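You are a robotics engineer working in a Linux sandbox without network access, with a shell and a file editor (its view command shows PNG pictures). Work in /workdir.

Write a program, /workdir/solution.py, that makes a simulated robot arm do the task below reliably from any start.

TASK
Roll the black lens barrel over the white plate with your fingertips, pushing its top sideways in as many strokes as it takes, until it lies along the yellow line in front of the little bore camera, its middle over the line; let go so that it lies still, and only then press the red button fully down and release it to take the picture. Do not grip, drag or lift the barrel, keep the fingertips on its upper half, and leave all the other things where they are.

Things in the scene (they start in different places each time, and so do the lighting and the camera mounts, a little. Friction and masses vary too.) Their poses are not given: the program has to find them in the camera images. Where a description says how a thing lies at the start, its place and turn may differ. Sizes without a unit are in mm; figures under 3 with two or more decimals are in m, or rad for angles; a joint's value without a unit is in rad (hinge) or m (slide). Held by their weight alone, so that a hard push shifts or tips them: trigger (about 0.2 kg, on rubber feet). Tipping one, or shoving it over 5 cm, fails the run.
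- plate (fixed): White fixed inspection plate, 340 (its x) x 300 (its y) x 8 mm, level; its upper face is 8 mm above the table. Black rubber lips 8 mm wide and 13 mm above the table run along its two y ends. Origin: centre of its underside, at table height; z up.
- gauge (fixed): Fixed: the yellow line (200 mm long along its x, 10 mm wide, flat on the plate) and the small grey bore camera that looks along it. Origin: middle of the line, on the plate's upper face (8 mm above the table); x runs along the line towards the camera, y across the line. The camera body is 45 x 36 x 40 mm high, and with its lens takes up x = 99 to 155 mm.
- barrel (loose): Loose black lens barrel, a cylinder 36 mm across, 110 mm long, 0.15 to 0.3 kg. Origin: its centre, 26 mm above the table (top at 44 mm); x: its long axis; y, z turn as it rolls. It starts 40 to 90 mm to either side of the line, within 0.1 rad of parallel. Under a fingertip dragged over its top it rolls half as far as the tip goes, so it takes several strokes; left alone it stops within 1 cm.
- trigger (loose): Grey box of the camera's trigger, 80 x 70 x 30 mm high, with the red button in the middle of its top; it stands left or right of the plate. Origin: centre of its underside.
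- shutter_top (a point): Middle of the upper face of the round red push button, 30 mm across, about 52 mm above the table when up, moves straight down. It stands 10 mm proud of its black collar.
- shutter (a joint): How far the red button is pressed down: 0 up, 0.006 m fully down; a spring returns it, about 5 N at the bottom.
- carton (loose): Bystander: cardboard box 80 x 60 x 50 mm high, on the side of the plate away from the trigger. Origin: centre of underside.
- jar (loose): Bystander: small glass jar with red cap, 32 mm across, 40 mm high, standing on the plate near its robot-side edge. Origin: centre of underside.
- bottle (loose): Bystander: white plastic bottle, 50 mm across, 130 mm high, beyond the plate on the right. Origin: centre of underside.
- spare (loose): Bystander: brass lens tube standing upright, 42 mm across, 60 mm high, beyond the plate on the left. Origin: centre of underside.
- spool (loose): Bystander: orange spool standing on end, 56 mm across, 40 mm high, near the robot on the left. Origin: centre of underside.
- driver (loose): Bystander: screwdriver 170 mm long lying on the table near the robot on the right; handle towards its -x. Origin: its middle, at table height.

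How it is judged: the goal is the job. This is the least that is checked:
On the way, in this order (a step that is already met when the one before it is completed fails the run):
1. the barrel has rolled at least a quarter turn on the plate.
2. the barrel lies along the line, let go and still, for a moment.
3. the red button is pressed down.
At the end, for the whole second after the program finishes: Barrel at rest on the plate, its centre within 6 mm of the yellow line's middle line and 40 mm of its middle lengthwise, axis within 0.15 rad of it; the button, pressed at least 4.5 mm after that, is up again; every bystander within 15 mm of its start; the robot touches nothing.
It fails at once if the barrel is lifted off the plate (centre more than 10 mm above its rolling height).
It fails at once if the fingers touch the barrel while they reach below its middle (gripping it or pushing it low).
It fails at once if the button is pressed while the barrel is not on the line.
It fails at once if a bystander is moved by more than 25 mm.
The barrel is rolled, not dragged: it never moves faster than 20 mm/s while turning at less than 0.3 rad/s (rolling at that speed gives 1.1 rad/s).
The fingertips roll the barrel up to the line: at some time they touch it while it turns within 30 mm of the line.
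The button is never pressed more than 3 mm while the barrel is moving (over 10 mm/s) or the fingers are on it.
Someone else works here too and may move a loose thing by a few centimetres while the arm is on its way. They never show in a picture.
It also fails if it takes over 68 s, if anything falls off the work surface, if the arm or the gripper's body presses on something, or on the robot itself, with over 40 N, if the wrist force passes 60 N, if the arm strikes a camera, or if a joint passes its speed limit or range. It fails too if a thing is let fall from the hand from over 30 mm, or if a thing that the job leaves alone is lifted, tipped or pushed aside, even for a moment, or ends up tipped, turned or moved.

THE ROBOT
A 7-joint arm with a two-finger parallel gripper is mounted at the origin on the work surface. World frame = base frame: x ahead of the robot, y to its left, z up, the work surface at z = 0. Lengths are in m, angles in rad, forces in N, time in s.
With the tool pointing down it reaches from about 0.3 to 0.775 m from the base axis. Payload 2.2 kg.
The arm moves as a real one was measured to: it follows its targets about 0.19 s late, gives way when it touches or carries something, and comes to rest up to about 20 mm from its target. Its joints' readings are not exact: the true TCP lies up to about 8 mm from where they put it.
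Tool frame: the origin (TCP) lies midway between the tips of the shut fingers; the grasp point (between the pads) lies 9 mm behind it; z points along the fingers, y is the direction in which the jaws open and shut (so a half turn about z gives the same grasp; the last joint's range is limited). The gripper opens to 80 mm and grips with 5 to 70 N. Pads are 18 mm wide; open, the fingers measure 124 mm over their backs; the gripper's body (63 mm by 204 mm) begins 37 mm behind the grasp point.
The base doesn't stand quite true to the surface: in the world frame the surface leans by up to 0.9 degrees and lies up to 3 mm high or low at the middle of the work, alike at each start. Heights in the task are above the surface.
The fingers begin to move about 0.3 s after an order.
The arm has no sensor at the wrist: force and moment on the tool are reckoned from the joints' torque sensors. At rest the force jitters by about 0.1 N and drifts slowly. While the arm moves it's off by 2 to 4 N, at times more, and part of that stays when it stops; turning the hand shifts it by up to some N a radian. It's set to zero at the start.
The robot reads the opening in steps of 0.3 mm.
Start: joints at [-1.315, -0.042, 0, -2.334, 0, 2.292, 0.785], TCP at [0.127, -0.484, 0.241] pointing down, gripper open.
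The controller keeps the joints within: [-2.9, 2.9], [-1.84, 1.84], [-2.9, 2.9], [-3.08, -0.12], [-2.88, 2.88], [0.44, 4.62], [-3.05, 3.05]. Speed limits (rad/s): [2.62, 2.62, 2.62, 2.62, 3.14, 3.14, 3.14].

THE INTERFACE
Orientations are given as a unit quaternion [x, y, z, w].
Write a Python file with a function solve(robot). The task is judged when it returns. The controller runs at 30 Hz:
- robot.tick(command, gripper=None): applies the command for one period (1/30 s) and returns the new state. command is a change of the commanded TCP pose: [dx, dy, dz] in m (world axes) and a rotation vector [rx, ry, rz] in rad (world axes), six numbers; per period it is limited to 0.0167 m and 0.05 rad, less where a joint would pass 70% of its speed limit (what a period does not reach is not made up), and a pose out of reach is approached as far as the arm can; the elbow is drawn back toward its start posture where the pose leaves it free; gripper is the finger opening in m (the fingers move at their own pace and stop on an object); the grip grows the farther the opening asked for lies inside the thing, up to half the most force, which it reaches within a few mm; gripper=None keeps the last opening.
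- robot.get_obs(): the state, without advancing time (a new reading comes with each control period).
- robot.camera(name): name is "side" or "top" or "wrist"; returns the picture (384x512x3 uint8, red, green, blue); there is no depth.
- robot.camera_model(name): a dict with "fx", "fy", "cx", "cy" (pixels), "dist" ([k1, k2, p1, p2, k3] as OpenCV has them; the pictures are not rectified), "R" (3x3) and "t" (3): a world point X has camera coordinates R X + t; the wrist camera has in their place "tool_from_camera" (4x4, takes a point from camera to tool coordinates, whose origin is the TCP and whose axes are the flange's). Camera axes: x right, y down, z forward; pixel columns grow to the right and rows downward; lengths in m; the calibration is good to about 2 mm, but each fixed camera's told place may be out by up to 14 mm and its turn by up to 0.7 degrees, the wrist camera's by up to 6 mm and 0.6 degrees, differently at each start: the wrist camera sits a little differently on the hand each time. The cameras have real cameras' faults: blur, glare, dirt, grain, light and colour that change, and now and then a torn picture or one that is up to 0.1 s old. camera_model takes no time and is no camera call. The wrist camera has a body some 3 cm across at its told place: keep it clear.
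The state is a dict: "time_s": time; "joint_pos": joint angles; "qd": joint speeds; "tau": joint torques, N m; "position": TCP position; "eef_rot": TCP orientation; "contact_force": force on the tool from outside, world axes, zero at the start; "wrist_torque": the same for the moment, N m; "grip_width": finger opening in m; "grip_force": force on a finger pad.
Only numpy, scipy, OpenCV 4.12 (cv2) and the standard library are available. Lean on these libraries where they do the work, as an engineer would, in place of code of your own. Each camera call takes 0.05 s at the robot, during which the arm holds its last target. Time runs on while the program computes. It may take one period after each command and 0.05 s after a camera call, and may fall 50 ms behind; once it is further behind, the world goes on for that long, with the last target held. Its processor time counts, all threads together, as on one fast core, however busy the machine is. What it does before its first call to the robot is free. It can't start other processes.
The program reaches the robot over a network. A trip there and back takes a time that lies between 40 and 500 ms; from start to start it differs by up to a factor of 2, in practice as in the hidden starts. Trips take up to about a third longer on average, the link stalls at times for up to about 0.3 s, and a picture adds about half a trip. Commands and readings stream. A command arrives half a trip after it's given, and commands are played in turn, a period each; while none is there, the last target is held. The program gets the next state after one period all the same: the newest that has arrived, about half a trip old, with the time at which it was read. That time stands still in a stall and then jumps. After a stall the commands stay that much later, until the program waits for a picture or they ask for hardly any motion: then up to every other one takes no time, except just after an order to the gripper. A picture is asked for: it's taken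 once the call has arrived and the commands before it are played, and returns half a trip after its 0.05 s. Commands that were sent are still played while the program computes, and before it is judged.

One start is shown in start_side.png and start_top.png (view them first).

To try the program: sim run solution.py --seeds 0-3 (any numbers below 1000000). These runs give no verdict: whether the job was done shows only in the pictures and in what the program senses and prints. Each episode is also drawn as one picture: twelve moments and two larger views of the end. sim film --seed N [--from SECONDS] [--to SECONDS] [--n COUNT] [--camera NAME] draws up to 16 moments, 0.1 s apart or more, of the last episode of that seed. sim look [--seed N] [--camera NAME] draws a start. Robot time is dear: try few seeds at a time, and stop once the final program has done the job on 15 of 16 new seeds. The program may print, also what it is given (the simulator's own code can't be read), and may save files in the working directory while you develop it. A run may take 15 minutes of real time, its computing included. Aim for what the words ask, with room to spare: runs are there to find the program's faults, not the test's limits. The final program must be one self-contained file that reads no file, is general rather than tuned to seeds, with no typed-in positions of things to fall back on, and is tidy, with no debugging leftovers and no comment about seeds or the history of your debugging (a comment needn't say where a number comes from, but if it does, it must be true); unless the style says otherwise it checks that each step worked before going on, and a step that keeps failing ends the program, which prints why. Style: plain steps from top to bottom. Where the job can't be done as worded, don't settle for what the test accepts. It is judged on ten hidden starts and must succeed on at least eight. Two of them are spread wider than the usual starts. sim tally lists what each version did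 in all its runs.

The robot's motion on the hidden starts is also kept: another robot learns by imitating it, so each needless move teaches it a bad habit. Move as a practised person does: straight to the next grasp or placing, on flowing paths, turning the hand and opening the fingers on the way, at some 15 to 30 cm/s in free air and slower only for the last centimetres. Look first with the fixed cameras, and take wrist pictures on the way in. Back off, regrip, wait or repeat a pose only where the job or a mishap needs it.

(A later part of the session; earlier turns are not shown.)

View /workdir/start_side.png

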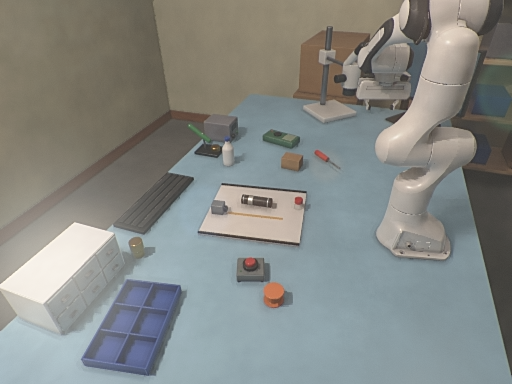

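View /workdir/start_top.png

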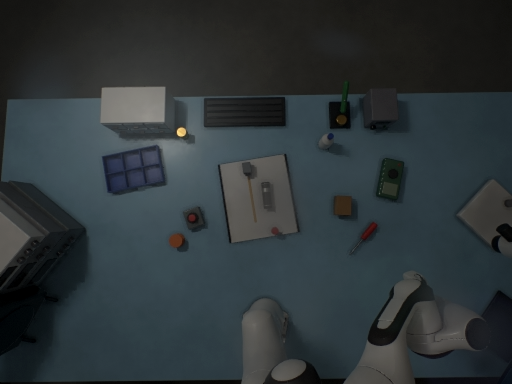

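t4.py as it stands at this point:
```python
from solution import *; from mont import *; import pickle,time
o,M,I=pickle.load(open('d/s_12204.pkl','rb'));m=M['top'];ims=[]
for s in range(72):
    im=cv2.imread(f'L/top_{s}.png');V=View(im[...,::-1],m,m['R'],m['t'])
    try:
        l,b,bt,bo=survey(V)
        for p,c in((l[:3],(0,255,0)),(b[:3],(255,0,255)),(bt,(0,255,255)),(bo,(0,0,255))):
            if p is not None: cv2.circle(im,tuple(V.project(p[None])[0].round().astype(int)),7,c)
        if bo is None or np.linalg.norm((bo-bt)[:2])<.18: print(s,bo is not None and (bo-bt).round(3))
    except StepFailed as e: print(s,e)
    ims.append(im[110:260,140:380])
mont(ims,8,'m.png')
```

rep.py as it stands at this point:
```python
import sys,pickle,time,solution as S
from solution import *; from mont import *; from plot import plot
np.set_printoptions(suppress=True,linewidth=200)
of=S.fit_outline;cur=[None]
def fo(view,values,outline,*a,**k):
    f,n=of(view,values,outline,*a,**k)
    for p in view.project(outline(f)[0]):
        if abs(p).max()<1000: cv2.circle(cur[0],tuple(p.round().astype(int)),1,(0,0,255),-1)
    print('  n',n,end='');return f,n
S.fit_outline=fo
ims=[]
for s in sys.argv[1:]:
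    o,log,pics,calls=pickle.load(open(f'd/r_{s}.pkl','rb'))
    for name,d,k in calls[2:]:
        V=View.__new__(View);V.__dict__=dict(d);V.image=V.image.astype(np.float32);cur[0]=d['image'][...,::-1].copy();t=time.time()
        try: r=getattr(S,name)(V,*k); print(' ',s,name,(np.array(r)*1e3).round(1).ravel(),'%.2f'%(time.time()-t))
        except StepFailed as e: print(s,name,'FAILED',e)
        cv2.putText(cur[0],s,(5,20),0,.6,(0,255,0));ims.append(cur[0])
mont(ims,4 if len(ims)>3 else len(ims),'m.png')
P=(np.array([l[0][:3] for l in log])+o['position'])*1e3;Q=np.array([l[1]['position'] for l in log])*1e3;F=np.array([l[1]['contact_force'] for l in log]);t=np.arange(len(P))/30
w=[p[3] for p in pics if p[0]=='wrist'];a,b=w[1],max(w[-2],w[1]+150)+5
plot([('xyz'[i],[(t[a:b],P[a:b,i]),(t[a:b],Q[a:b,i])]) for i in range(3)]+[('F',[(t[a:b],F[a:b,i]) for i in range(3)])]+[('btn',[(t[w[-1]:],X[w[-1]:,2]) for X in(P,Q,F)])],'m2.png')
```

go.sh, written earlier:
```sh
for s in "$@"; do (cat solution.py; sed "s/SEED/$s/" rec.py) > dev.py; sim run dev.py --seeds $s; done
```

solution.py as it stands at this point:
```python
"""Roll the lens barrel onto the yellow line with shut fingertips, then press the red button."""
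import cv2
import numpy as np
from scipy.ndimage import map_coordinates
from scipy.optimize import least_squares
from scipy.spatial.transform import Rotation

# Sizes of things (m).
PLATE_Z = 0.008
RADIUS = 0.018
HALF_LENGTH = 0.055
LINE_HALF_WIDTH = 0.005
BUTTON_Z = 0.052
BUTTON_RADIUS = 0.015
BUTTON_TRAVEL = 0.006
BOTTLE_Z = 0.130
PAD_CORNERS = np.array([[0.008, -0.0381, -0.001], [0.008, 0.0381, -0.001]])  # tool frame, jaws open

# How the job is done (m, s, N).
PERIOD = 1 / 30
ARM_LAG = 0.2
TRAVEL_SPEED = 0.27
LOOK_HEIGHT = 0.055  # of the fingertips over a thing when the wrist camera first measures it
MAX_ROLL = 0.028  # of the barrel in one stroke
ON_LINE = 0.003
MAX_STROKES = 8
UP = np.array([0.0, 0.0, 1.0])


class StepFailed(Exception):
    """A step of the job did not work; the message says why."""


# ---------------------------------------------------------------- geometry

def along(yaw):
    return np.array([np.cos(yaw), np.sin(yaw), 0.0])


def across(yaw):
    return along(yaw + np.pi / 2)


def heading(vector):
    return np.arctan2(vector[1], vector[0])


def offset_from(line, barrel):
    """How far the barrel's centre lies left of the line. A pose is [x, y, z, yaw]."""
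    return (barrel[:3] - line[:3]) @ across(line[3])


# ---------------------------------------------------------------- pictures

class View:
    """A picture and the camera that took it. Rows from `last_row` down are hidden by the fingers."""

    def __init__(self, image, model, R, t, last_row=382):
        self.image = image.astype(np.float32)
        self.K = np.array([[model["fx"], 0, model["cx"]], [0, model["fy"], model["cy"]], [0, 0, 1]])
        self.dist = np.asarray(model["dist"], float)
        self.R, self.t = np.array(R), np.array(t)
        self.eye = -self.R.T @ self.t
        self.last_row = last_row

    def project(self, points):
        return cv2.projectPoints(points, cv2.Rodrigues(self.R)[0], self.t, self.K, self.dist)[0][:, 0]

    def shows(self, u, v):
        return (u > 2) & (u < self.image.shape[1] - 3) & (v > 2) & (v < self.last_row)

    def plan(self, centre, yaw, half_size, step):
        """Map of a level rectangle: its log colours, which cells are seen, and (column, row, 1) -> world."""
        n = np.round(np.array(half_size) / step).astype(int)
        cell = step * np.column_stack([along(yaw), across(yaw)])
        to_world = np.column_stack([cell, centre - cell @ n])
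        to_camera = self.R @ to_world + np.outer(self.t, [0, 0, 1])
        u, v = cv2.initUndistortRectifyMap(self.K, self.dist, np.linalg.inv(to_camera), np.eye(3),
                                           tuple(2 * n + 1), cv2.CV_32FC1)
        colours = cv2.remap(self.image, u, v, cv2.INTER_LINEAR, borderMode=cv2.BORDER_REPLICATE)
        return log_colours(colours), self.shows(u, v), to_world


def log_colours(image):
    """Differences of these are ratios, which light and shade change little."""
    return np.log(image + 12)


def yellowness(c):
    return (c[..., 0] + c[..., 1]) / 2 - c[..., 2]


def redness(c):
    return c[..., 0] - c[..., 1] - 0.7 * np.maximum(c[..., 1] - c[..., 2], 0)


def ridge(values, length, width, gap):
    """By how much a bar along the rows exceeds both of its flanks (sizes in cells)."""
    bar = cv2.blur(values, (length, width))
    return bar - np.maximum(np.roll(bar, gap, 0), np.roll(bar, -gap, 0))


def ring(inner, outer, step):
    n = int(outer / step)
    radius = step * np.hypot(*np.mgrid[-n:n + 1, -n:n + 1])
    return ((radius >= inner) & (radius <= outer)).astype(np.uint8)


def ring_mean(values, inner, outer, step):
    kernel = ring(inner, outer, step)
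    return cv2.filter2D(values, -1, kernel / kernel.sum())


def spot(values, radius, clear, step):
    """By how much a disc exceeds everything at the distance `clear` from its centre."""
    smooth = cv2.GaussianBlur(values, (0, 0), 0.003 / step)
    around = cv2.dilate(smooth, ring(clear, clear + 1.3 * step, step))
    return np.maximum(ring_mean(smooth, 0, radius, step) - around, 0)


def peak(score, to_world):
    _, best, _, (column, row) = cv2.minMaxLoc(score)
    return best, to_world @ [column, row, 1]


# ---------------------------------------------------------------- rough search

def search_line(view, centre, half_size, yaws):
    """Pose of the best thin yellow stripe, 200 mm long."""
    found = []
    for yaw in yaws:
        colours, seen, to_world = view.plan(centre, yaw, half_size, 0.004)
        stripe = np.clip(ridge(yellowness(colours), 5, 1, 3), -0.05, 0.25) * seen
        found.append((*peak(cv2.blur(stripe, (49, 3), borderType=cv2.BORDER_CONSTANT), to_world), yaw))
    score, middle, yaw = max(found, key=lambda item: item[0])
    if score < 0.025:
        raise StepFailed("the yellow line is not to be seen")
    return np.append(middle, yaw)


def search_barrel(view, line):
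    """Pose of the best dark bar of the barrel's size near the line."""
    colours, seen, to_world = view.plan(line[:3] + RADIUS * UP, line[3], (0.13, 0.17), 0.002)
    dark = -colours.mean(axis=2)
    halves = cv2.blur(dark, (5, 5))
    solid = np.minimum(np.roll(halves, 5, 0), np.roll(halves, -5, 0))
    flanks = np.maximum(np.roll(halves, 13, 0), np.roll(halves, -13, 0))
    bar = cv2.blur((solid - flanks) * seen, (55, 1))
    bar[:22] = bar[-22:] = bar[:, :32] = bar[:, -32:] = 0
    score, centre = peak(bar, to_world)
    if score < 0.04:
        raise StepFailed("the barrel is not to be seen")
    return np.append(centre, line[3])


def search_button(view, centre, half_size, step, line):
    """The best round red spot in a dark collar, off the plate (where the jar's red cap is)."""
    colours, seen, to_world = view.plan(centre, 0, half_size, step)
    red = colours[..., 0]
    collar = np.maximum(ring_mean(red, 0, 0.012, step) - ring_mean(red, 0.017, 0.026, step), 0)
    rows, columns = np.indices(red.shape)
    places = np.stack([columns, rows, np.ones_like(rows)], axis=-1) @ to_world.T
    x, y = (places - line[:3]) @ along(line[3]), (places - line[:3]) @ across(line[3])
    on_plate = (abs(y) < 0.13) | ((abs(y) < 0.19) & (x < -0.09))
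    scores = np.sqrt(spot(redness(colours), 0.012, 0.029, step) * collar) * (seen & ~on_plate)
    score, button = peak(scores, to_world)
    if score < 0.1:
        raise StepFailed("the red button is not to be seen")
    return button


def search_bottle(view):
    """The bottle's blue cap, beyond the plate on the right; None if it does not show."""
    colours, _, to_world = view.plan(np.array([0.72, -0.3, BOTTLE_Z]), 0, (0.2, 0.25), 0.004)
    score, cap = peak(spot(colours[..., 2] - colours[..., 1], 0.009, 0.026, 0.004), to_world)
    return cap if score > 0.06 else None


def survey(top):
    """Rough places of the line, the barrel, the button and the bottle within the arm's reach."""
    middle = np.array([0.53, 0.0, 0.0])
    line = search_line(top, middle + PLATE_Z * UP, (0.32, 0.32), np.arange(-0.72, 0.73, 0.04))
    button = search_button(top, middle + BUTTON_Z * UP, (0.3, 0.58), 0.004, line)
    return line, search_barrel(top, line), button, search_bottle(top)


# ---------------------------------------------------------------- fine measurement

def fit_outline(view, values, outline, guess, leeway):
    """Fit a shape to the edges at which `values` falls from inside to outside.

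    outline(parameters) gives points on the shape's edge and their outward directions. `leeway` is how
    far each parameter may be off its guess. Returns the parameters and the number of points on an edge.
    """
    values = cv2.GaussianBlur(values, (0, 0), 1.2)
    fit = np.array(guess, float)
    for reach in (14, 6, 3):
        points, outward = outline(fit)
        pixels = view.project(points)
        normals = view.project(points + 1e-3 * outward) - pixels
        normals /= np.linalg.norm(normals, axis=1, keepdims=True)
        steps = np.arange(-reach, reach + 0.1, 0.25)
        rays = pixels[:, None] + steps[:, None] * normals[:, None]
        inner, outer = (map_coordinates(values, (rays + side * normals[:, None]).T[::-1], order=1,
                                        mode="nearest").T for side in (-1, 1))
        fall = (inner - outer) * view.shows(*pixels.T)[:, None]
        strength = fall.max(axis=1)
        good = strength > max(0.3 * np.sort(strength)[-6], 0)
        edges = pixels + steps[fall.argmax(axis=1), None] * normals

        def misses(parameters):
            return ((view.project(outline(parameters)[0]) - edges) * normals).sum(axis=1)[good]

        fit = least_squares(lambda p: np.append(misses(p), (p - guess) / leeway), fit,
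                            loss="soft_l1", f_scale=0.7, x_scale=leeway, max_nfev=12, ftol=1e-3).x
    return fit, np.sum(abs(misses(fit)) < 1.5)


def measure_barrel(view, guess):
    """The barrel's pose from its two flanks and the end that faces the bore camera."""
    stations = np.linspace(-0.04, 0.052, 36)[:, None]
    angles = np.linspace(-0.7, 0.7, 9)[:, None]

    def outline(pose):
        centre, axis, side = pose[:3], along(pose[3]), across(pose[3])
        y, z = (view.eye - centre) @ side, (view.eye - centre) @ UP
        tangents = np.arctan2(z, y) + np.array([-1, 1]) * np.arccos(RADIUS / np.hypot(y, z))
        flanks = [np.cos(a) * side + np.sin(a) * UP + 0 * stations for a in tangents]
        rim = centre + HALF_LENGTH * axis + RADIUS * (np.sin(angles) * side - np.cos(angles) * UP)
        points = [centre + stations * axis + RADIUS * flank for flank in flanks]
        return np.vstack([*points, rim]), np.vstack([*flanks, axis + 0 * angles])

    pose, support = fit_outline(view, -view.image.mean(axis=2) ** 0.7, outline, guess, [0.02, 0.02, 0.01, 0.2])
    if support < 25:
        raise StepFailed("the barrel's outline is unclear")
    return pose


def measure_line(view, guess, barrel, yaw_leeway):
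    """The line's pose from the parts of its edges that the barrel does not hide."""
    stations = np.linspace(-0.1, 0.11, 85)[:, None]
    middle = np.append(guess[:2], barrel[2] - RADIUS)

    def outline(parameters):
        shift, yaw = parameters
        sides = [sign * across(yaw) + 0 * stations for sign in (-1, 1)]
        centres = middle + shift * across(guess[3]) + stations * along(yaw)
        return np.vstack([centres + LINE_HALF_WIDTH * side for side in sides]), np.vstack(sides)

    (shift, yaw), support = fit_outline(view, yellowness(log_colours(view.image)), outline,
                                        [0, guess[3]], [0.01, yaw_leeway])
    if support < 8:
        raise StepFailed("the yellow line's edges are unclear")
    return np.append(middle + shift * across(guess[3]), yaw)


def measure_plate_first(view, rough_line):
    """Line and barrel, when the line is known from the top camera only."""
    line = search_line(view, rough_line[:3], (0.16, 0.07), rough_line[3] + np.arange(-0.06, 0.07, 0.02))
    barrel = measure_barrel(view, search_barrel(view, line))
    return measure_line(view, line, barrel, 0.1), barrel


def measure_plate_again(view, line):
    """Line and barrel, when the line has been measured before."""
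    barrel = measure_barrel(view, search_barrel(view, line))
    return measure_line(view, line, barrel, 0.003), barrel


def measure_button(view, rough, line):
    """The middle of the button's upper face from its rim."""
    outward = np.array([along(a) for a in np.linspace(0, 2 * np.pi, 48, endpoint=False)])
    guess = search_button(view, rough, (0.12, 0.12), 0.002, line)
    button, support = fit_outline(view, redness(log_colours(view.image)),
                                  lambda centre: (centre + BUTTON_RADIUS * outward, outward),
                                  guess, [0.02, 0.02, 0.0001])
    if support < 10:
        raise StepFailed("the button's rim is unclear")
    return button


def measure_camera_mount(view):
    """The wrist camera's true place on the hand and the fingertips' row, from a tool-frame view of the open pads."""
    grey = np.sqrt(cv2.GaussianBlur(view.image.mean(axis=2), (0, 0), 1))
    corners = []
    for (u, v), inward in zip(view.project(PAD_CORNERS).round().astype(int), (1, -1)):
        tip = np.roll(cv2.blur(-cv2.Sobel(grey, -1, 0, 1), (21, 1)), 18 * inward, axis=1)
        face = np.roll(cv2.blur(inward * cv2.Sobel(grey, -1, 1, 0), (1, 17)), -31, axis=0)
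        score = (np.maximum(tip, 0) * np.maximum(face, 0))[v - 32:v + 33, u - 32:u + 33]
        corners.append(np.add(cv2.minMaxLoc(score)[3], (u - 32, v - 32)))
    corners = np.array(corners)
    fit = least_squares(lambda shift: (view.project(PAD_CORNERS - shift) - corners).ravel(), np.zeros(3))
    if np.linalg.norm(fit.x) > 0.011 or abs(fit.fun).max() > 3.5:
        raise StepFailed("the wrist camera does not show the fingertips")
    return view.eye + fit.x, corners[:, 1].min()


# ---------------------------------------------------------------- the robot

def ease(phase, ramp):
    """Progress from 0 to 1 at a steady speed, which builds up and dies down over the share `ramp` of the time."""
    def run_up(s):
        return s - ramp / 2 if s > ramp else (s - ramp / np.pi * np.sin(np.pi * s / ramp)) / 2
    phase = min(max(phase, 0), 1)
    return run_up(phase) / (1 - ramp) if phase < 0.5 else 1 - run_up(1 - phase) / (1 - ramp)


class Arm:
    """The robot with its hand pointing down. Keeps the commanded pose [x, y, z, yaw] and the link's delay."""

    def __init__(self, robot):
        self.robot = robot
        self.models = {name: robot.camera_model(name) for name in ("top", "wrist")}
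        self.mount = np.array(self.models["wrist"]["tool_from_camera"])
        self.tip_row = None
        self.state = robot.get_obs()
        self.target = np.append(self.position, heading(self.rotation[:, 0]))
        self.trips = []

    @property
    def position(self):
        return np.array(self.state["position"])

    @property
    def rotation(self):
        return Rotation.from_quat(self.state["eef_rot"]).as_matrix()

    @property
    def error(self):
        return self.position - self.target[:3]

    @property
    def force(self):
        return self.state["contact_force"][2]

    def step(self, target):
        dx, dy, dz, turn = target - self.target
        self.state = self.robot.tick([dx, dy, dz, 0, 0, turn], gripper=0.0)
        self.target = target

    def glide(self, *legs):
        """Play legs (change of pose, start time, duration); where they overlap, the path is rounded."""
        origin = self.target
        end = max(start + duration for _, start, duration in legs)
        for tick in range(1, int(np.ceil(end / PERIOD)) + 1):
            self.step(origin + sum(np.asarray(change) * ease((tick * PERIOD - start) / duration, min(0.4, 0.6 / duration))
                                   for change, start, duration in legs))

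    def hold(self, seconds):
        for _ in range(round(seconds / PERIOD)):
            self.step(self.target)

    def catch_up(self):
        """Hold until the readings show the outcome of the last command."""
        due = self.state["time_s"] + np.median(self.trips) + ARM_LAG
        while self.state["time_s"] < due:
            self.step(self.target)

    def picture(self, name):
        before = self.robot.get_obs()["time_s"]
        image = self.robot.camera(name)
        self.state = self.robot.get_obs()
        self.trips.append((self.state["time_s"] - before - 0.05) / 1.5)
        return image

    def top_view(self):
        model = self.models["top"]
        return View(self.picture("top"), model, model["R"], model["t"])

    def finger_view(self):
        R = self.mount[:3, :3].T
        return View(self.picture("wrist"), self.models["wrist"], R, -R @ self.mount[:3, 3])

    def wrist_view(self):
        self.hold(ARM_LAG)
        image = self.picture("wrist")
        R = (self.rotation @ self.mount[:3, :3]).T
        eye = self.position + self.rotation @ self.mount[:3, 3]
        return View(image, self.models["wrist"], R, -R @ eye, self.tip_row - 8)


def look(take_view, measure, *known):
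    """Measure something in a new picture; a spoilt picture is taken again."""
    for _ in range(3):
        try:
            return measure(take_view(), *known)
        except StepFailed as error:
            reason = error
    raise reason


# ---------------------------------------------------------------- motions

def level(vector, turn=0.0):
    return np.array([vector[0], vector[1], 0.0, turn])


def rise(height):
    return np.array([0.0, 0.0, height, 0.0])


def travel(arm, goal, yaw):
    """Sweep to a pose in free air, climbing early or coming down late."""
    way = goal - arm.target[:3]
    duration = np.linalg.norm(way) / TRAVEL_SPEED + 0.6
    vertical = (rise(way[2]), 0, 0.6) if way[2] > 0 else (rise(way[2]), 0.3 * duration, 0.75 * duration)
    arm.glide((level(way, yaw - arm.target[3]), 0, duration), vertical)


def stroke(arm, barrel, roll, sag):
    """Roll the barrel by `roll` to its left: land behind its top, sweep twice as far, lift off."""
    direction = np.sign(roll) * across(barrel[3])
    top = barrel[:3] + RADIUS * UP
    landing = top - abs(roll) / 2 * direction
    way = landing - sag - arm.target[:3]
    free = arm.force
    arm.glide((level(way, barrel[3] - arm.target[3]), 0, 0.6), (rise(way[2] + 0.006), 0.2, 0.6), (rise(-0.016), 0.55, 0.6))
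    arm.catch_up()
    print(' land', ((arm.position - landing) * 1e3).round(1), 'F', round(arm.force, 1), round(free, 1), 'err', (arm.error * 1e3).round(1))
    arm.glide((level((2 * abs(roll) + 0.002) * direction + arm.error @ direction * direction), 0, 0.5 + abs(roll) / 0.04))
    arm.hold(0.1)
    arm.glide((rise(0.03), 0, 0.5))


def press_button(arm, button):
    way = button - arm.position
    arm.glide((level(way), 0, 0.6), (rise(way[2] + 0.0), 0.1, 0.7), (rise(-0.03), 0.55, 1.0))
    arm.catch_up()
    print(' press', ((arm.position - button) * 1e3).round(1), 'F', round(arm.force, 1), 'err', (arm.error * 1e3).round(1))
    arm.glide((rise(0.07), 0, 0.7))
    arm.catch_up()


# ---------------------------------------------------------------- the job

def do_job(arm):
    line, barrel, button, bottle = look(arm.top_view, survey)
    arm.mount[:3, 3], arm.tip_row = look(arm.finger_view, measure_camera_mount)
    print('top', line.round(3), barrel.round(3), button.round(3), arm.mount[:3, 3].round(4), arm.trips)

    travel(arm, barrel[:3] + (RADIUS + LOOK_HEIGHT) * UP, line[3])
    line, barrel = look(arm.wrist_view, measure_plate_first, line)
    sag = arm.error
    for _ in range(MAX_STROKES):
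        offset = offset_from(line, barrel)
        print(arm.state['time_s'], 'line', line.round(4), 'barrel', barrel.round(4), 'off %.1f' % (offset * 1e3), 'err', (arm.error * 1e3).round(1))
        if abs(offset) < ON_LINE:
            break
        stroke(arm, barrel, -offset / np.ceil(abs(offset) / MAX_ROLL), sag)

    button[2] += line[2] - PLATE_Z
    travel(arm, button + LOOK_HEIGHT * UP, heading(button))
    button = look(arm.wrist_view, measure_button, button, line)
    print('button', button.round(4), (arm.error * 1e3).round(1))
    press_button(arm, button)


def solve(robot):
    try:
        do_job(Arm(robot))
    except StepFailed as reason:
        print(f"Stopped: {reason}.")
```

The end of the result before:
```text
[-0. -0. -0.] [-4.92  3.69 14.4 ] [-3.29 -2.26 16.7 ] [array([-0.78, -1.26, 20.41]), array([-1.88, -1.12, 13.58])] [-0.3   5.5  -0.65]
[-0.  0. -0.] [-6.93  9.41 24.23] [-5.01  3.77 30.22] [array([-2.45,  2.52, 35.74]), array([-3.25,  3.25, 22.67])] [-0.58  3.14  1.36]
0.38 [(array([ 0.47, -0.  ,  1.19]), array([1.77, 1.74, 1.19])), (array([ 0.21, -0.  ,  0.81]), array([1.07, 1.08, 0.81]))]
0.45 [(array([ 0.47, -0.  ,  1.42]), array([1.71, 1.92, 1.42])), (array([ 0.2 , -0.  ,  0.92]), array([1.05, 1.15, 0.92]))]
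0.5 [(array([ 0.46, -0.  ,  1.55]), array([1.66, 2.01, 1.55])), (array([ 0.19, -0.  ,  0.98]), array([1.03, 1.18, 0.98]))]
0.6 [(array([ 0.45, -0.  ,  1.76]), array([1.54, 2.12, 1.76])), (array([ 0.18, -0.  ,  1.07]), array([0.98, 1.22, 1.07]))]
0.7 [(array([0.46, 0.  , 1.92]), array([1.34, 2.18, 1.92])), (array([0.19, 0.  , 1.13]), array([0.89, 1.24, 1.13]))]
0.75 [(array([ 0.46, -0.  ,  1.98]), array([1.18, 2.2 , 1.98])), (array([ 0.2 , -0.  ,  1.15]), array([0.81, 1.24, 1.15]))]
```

```bash
cd /workdir; cat > ed.py <<'E'
s=open('solution.py').read()
def rep(a,b):
    global s
    assert s.count(a)==1,a
    s=s.replace(a,b)
def between(a,b,new):
    global s
    i=s.index(a);j=s.index(b,i) if b else len(s)
    s=s[:i]+new+s[j:]
def save(): open('solution.py','w').write(s)
E
cat > e1.py <<'E'
from ed import *
rep("HALF_LENGTH = 0.055","OUTLINE_RADIUS = 0.0173  # the barrel's black body shows a little slimmer than it rolls\nHALF_LENGTH = 0.055")
rep("MAX_ROLL = 0.028  # of the barrel in one stroke\n","""TOUCH_SPEED = 0.03
TOUCH_ZONE = 0.014  # height over a thing from which the hand comes down at TOUCH_SPEED
ROLL_PRESS = 0.010  # how far the springy arm is commanded into the barrel: some 7 N
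BUTTON_PRESS = 0.018  # the same beyond the button's travel: some 13 N
PRESS_SLANT = 0.35  # the arm gives way outwards under a load; commanding it inwards keeps the push vertical
BACKLASH = 0.002  # sideways motion lost to joint friction in a stroke
LIFT = 0.032  # takes up the press and the joint friction, and leaves about 1 cm of air
MAX_ROLL = 0.030  # of the barrel in one stroke
""")
between("    dark = -colours.mean","    bar[:22]","""    dark = ridge(-colours.mean(axis=2), 3, 15, 17) * seen
    beyond_end = np.roll(cv2.blur(dark, (9, 1)), -32, axis=1)
    before_end = np.roll(cv2.blur(dark, (9, 1)), -23, axis=1)
    bar = cv2.blur(dark, (55, 1)) + 0.5 * before_end - np.maximum(beyond_end, 0)
""")
rep("    if score < 0.04:","    if score < 0.1:")
rep("stations * axis + RADIUS * flank","stations * axis + OUTLINE_RADIUS * flank")
rep("""0.07, 0.02))
""","""0.07, 0.02))
    line[:3] += (rough_line[:3] - line[:3]) @ along(line[3]) * along(line[3])  # its ends are out of view
""")
between('    """The middle of the button\'s upper','    if support < 10','''    """The middle of the button's upper face. On the camera's side its outline is the foot of its wall."""
    guess = search_button(view, rough, (0.12, 0.12), 0.002, line)
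    outward = np.array([along(a) for a in np.linspace(0, 2 * np.pi, 48, endpoint=False)])
    rim = BUTTON_RADIUS * outward - np.outer(outward @ (view.eye - guess) > BUTTON_RADIUS, BUTTON_WALL * UP)
    button, support = fit_outline(view, redness(log_colours(view.image)), lambda centre: (centre + rim, outward),
                                  guess, [0.02, 0.02, 0.0001])
''')
rep("BUTTON_TRAVEL =","BUTTON_WALL = 0.010\nBUTTON_TRAVEL =")
between("def ease(","class Arm",'''class Leg:
    """A change of pose [x, y, z, yaw] at a steady speed, which builds up and dies down over `ramp` seconds."""

    def __init__(self, shift, start, duration, ramp=0.25, turn=0.0):
        self.change = np.append(shift, turn)
        self.start, self.end = start, start + duration
        self.ramp = min(ramp, duration / 2)

    def run_up(self, time):
        time = max(time, 0)
        if time > self.ramp:
            return time - self.ramp / 2
        return (time - self.ramp / np.pi * np.sin(np.pi * time / self.ramp)) / 2

    def done_by(self, time):
        braking = self.end - self.ramp
        return self.change * (self.run_up(time - self.start) - self.run_up(time - braking)) / (braking - self.start)


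''')
between("    def glide(","    def hold(",'''    def glide(self, *legs):
        """Play the legs; where they overlap in time, the path is rounded."""
        origin = self.target
        for time in np.arange(0, max(leg.end for leg in legs), PERIOD) + PERIOD:
            self.step(origin + sum(leg.done_by(time) for leg in legs))

''')
rep("        self.hold(ARM_LAG)\n","        self.hold(ARM_LAG + 0.1)\n")
between("def level(","def solve",'''def travel(arm, goal, yaw):
    """Sweep to a pose in free air, climbing early or coming down late."""
    way, turn = goal - arm.target[:3], yaw - arm.target[3]
    climb = way[2] * UP
    duration = max(np.linalg.norm(way) / TRAVEL_SPEED, abs(turn)) + 0.55
    vertical = Leg(climb, 0, 0.6) if way[2] > 0 else Leg(climb, 0.25 * duration, 0.75 * duration, 0.55)
    arm.glide(Leg(way - climb, 0, duration, 0.55, turn), vertical)


def push(point, depth):
    """The change of target that presses straight down on a point."""
    return -depth * (UP + PRESS_SLANT * along(heading(point)))


def landing_legs(arm, aim, depth, yaw):
    """An arc over to `aim` that ends in a slow, straight descent and presses on by `depth`."""
    way = aim - arm.target[:3]
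    over = Leg(way - way[2] * UP, 0, 0.6, turn=yaw - arm.target[3])
    drop = Leg((way[2] + TOUCH_ZONE) * UP, 0.1, 0.6, 0.3)
    touch = Leg(-TOUCH_ZONE * UP, 0.45, TOUCH_ZONE / TOUCH_SPEED + 0.2, 0.2)
    press = Leg(push(aim, depth), touch.end - 0.2, depth / TOUCH_SPEED + 0.2, 0.2)
    return [over, drop, touch, press]


def sweep_legs(sweep, start):
    """A level sweep of the fingertips that comes to rest and lifts off."""
    drag = Leg(sweep, start, np.linalg.norm(sweep) / STROKE_SPEED + 0.35, 0.35)
    return [drag, Leg(LIFT * UP, drag.end, 0.45)]


def plan_stroke(barrel, roll):
    """To roll the barrel by `roll` to its left: where the fingertips land, and their sweep, twice as long."""
    side = across(barrel[3])
    return barrel[:3] + RADIUS * UP - roll / 2 * side, (2 * roll + np.sign(roll) * BACKLASH) * side


def next_roll(offset):
    """The next of the fewest equal rolls that bring the barrel to the line."""
    return -offset / np.ceil(abs(offset) / MAX_ROLL)


def feel_barrel(arm, landing, sag, free_force):
    """After a landing: whether the barrel holds the fingertips up. Presses on a little if it does not yet."""
    while True:
        arm.catch_up()
        print(' land', ((arm.position - landing) * 1e3).round(1), 'F', round(arm.force - free_force, 1), 'err', ((arm.error - sag) * 1e3).round(1))  # DBG
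        if arm.position[2] < landing[2] - 0.007:
            return False
        held_up = (arm.error - sag)[2]
        if held_up > ROLL_PRESS or (held_up > 0.7 * ROLL_PRESS and arm.force - free_force > 3):
            return True
        arm.glide(Leg(push(landing, 0.004), 0, 0.25))


def clear_yaw(arm, button, bottle):
    """The hand's turn at the button: as it is, unless that brings its body or camera near the tall bottle."""
    def merit(yaw):
        place = np.array([along(yaw), across(yaw)]) @ (bottle - button)
        body = np.linalg.norm(np.maximum(abs(place) - [0.032, 0.102], 0))
        camera = np.linalg.norm(np.maximum(abs(place - [0.05, 0]) - [0.055, 0.025], 0))
        return min(body, camera, 0.075) - 0.015 * abs(yaw - arm.target[3])

    yaws = arm.target[3] + np.linspace(-1.5, 1.5, 61)
    return arm.target[3] if bottle is None else max(yaws, key=merit)


# ---------------------------------------------------------------- the job

def first_stroke(arm, line, barrel):
    """Fly to the barrel, measure it, feel for its top and sweep. Gives the line, the top's height and the arm's sag."""
    for _ in range(3):
        travel(arm, barrel[:3] + (RADIUS + LOOK_HEIGHT) * UP, line[3])
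        line, barrel = look(arm.wrist_view, measure_plate_first, line)
        sag, free_force = arm.error, arm.force
        offset = offset_from(line, barrel)
        print(arm.state['time_s'], 'line', line.round(4), 'barrel', barrel.round(4), 'off %.1f' % (offset * 1e3), 'sag', (sag * 1e3).round(1))  # DBG
        landing, sweep = plan_stroke(barrel, next_roll(offset))
        arm.glide(*landing_legs(arm, landing - sag, ROLL_PRESS, barrel[3]))
        if feel_barrel(arm, landing, sag, free_force):
            top_z = arm.position[2]
            arm.glide(*sweep_legs(sweep, 0))
            return line, top_z, sag
        arm.glide(Leg(LOOK_HEIGHT * UP, 0, 0.6))
    raise StepFailed("the fingertips keep missing the barrel")


def further_strokes(arm, line, top_z, sag):
    """Look and stroke in turn until the barrel lies on the line. Gives the line."""
    line[2] = top_z - 2 * RADIUS
    for _ in range(MAX_STROKES):
        line, barrel = look(arm.wrist_view, measure_plate_again, line)
        offset = offset_from(line, barrel)
        print(arm.state['time_s'], 'line', line.round(4), 'barrel', barrel.round(4), 'off %.1f' % (offset * 1e3), 'air %.1f' % ((arm.position[2] - top_z) * 1e3))  # DBG
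        if abs(offset) < ON_LINE:
            return line
        landing, sweep = plan_stroke(barrel, next_roll(offset))
        legs = landing_legs(arm, landing - sag, ROLL_PRESS, barrel[3])
        arm.glide(*legs, *sweep_legs(sweep, legs[-1].end - 0.05))
    raise StepFailed("the barrel does not come to lie on the line")


def press_button(arm, button):
    """Press until the button's end stop pushes back harder than its spring can, then let it up."""
    free_force = arm.force
    arm.glide(*landing_legs(arm, button - arm.error, BUTTON_TRAVEL + BUTTON_PRESS, arm.target[3]))
    arm.catch_up()
    print(' press', ((arm.position - button) * 1e3).round(1), 'F', round(arm.force - free_force, 1), 'err', (arm.error * 1e3).round(1))  # DBG
    arm.glide(Leg(0.07 * UP, 0, 0.7))
    arm.catch_up()


def do_job(arm):
    line, barrel, button, bottle = look(arm.top_view, survey)
    arm.mount[:3, 3], arm.tip_row = look(arm.finger_view, measure_camera_mount)
    print('top', line.round(3), barrel.round(3), 'off %.1f' % (offset_from(line, barrel) * 1e3), button.round(3), arm.trips)  # DBG
    line, top_z, sag = first_stroke(arm, line, barrel)
    line = further_strokes(arm, line, top_z, sag)
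    button[2] += line[2] - PLATE_Z
    travel(arm, button + LOOK_HEIGHT * UP, clear_yaw(arm, button, bottle))
    button = look(arm.wrist_view, measure_button, button, line)
    print('button', button.round(4), (arm.error * 1e3).round(1))  # DBG
    press_button(arm, button)


''')
rep("TRAVEL_SPEED = 0.27\n","TRAVEL_SPEED = 0.27\nSTROKE_SPEED = 0.07\n")
rep("def measure_barrel(view, guess):","def measure_barrel(view, guess, height_leeway):")
rep("outline, guess, [0.02, 0.02, 0.01, 0.2])","outline, guess,\n                                [0.02, 0.02, height_leeway, 0.2])")
rep("""search_barrel(view, line))
    return measure_line(view, line, barrel, 0.1)""","""search_barrel(view, line), 0.01)
    return measure_line(view, line, barrel, 0.1)""")
rep("""search_barrel(view, line))
    return measure_line(view, line, barrel, 0.003)""","""search_barrel(view, line), 1e-5)
    return measure_line(view, line, barrel, 0.003)""")
rep("when the line has been measured before","when the line has been measured before and the height has been felt")
save()
E
python3 e1.py; python3 t4.py >/dev/null; cp m.png m3.png; bash go.sh 2 1; python3 rep.py 2 1
```

View /workdir/m.png

View /workdir/m2.png

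View /workdir/m3.png

```text
seed 2: ran (10.12 s)
  peaks (forces smoothed over 0.04 s; joint_speed as a share of its limit): {'wrist_N': 12.01, 'joint_speed': 0.21}
  printed:
    top [ 0.565 -0.111  0.008 -0.16 ] [ 0.578 -0.052  0.026 -0.16 ] off 60.0 [0.522 0.228 0.052] [0.12220000000000002, 0.07780000000000001]
    3.8667 line [ 0.5623 -0.1222  0.0103 -0.2353] barrel [ 0.567  -0.0532  0.0283 -0.2815] off 68.2 sag [-3.5 -0.6 -2. ]
     land [-0.1 -0.3  1.6] F 10.2 err [ 3.4 -0.6 11.6]
    Stopped: the barrel's outline is unclear.
seed 2 drawn, picture: /workdir/pics/film_4_2.png
1 run
seed 1: ran (10.68 s)
  peaks (forces smoothed over 0.04 s; joint_speed as a share of its limit): {'wrist_N': 12.98, 'joint_speed': 0.27}
  printed:
    top [0.484 0.085 0.008 0.2  ] [0.464 0.152 0.026 0.2  ] off 70.0 [ 0.41  -0.384  0.052] [0.0722, 0.13893333333333335]
    4.2833 line [0.4888 0.0599 0.0098 0.1509] barrel [0.4779 0.134  0.0278 0.1672] off 74.9 sag [-3.9 -2.2 -0.8]
     land [-0.2 -0.7  1.3] F 13.6 err [ 3.2  0.3 11.3]
    Stopped: the barrel's outline is unclear.
seed 1 drawn, picture: /workdir/pics/film_5_1.png
1 run
  n 61  n 114  2 measure_plate_first [ 562.3 -122.2   10.3 -235.3  567.   -53.2   28.3 -281.5] 0.06
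  n 212 measure_plate_again FAILED the barrel's outline is unclear
  n 142 measure_plate_again FAILED the barrel's outline is unclear
  n 92 measure_plate_again FAILED the barrel's outline is unclear
  n 62  n 135  1 measure_plate_first [488.8  59.9   9.8 150.9 477.9 134.   27.8 167.2] 0.05
  n 221 measure_plate_again FAILED the barrel's outline is unclear
  n 131 measure_plate_again FAILED the barrel's outline is unclear
  n 221 measure_plate_again FAILED the barrel's outline is unclear
Traceback (most recent call last):
  File "/workdir/rep.py", line 22, in <module>
    plot([('xyz'[i],[(t[a:b],P[a:b,i]),(t[a:b],Q[a:b,i])]) for i in range(3)]+[('F',[(t[a:b],F[a:b,i]) for i in range(3)])]+[('btn',[(t[w[-1]:],X[w[-1]:,2]) for X in(P,Q,F)])],'m2.png')
    ~~~~^^^^^^^^^^^^^^^^^^^^^^^^^^^^^^^^^^^^^^^^^^^^^^^^^^^^^^^^^^^^^^^^^^^^^^^^^^^^^^^^^^^^^^^^^^^^^^^^^^^^^^^^^^^^^^^^^^^^^^^^^^^^^^^^^^^^^^^^^^^^^^^^^^^^^^^^^^^^^^^^^^^^^^^^^^^^^^^^^
  File "/workdir/plot.py", line 7, in plot
    x0=min(np.min(c[0]) for c in curves);x1=max(np.max(c[0]) for c in curves)
  File "/workdir/plot.py", line 7, in <genexpr>
    x0=min(np.min(c[0]) for c in curves);x1=max(np.max(c[0]) for c in curves)
           ~~~~~~^^^^^^
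ValueError: zero-size array to reduction operation minimum which has no identity
```

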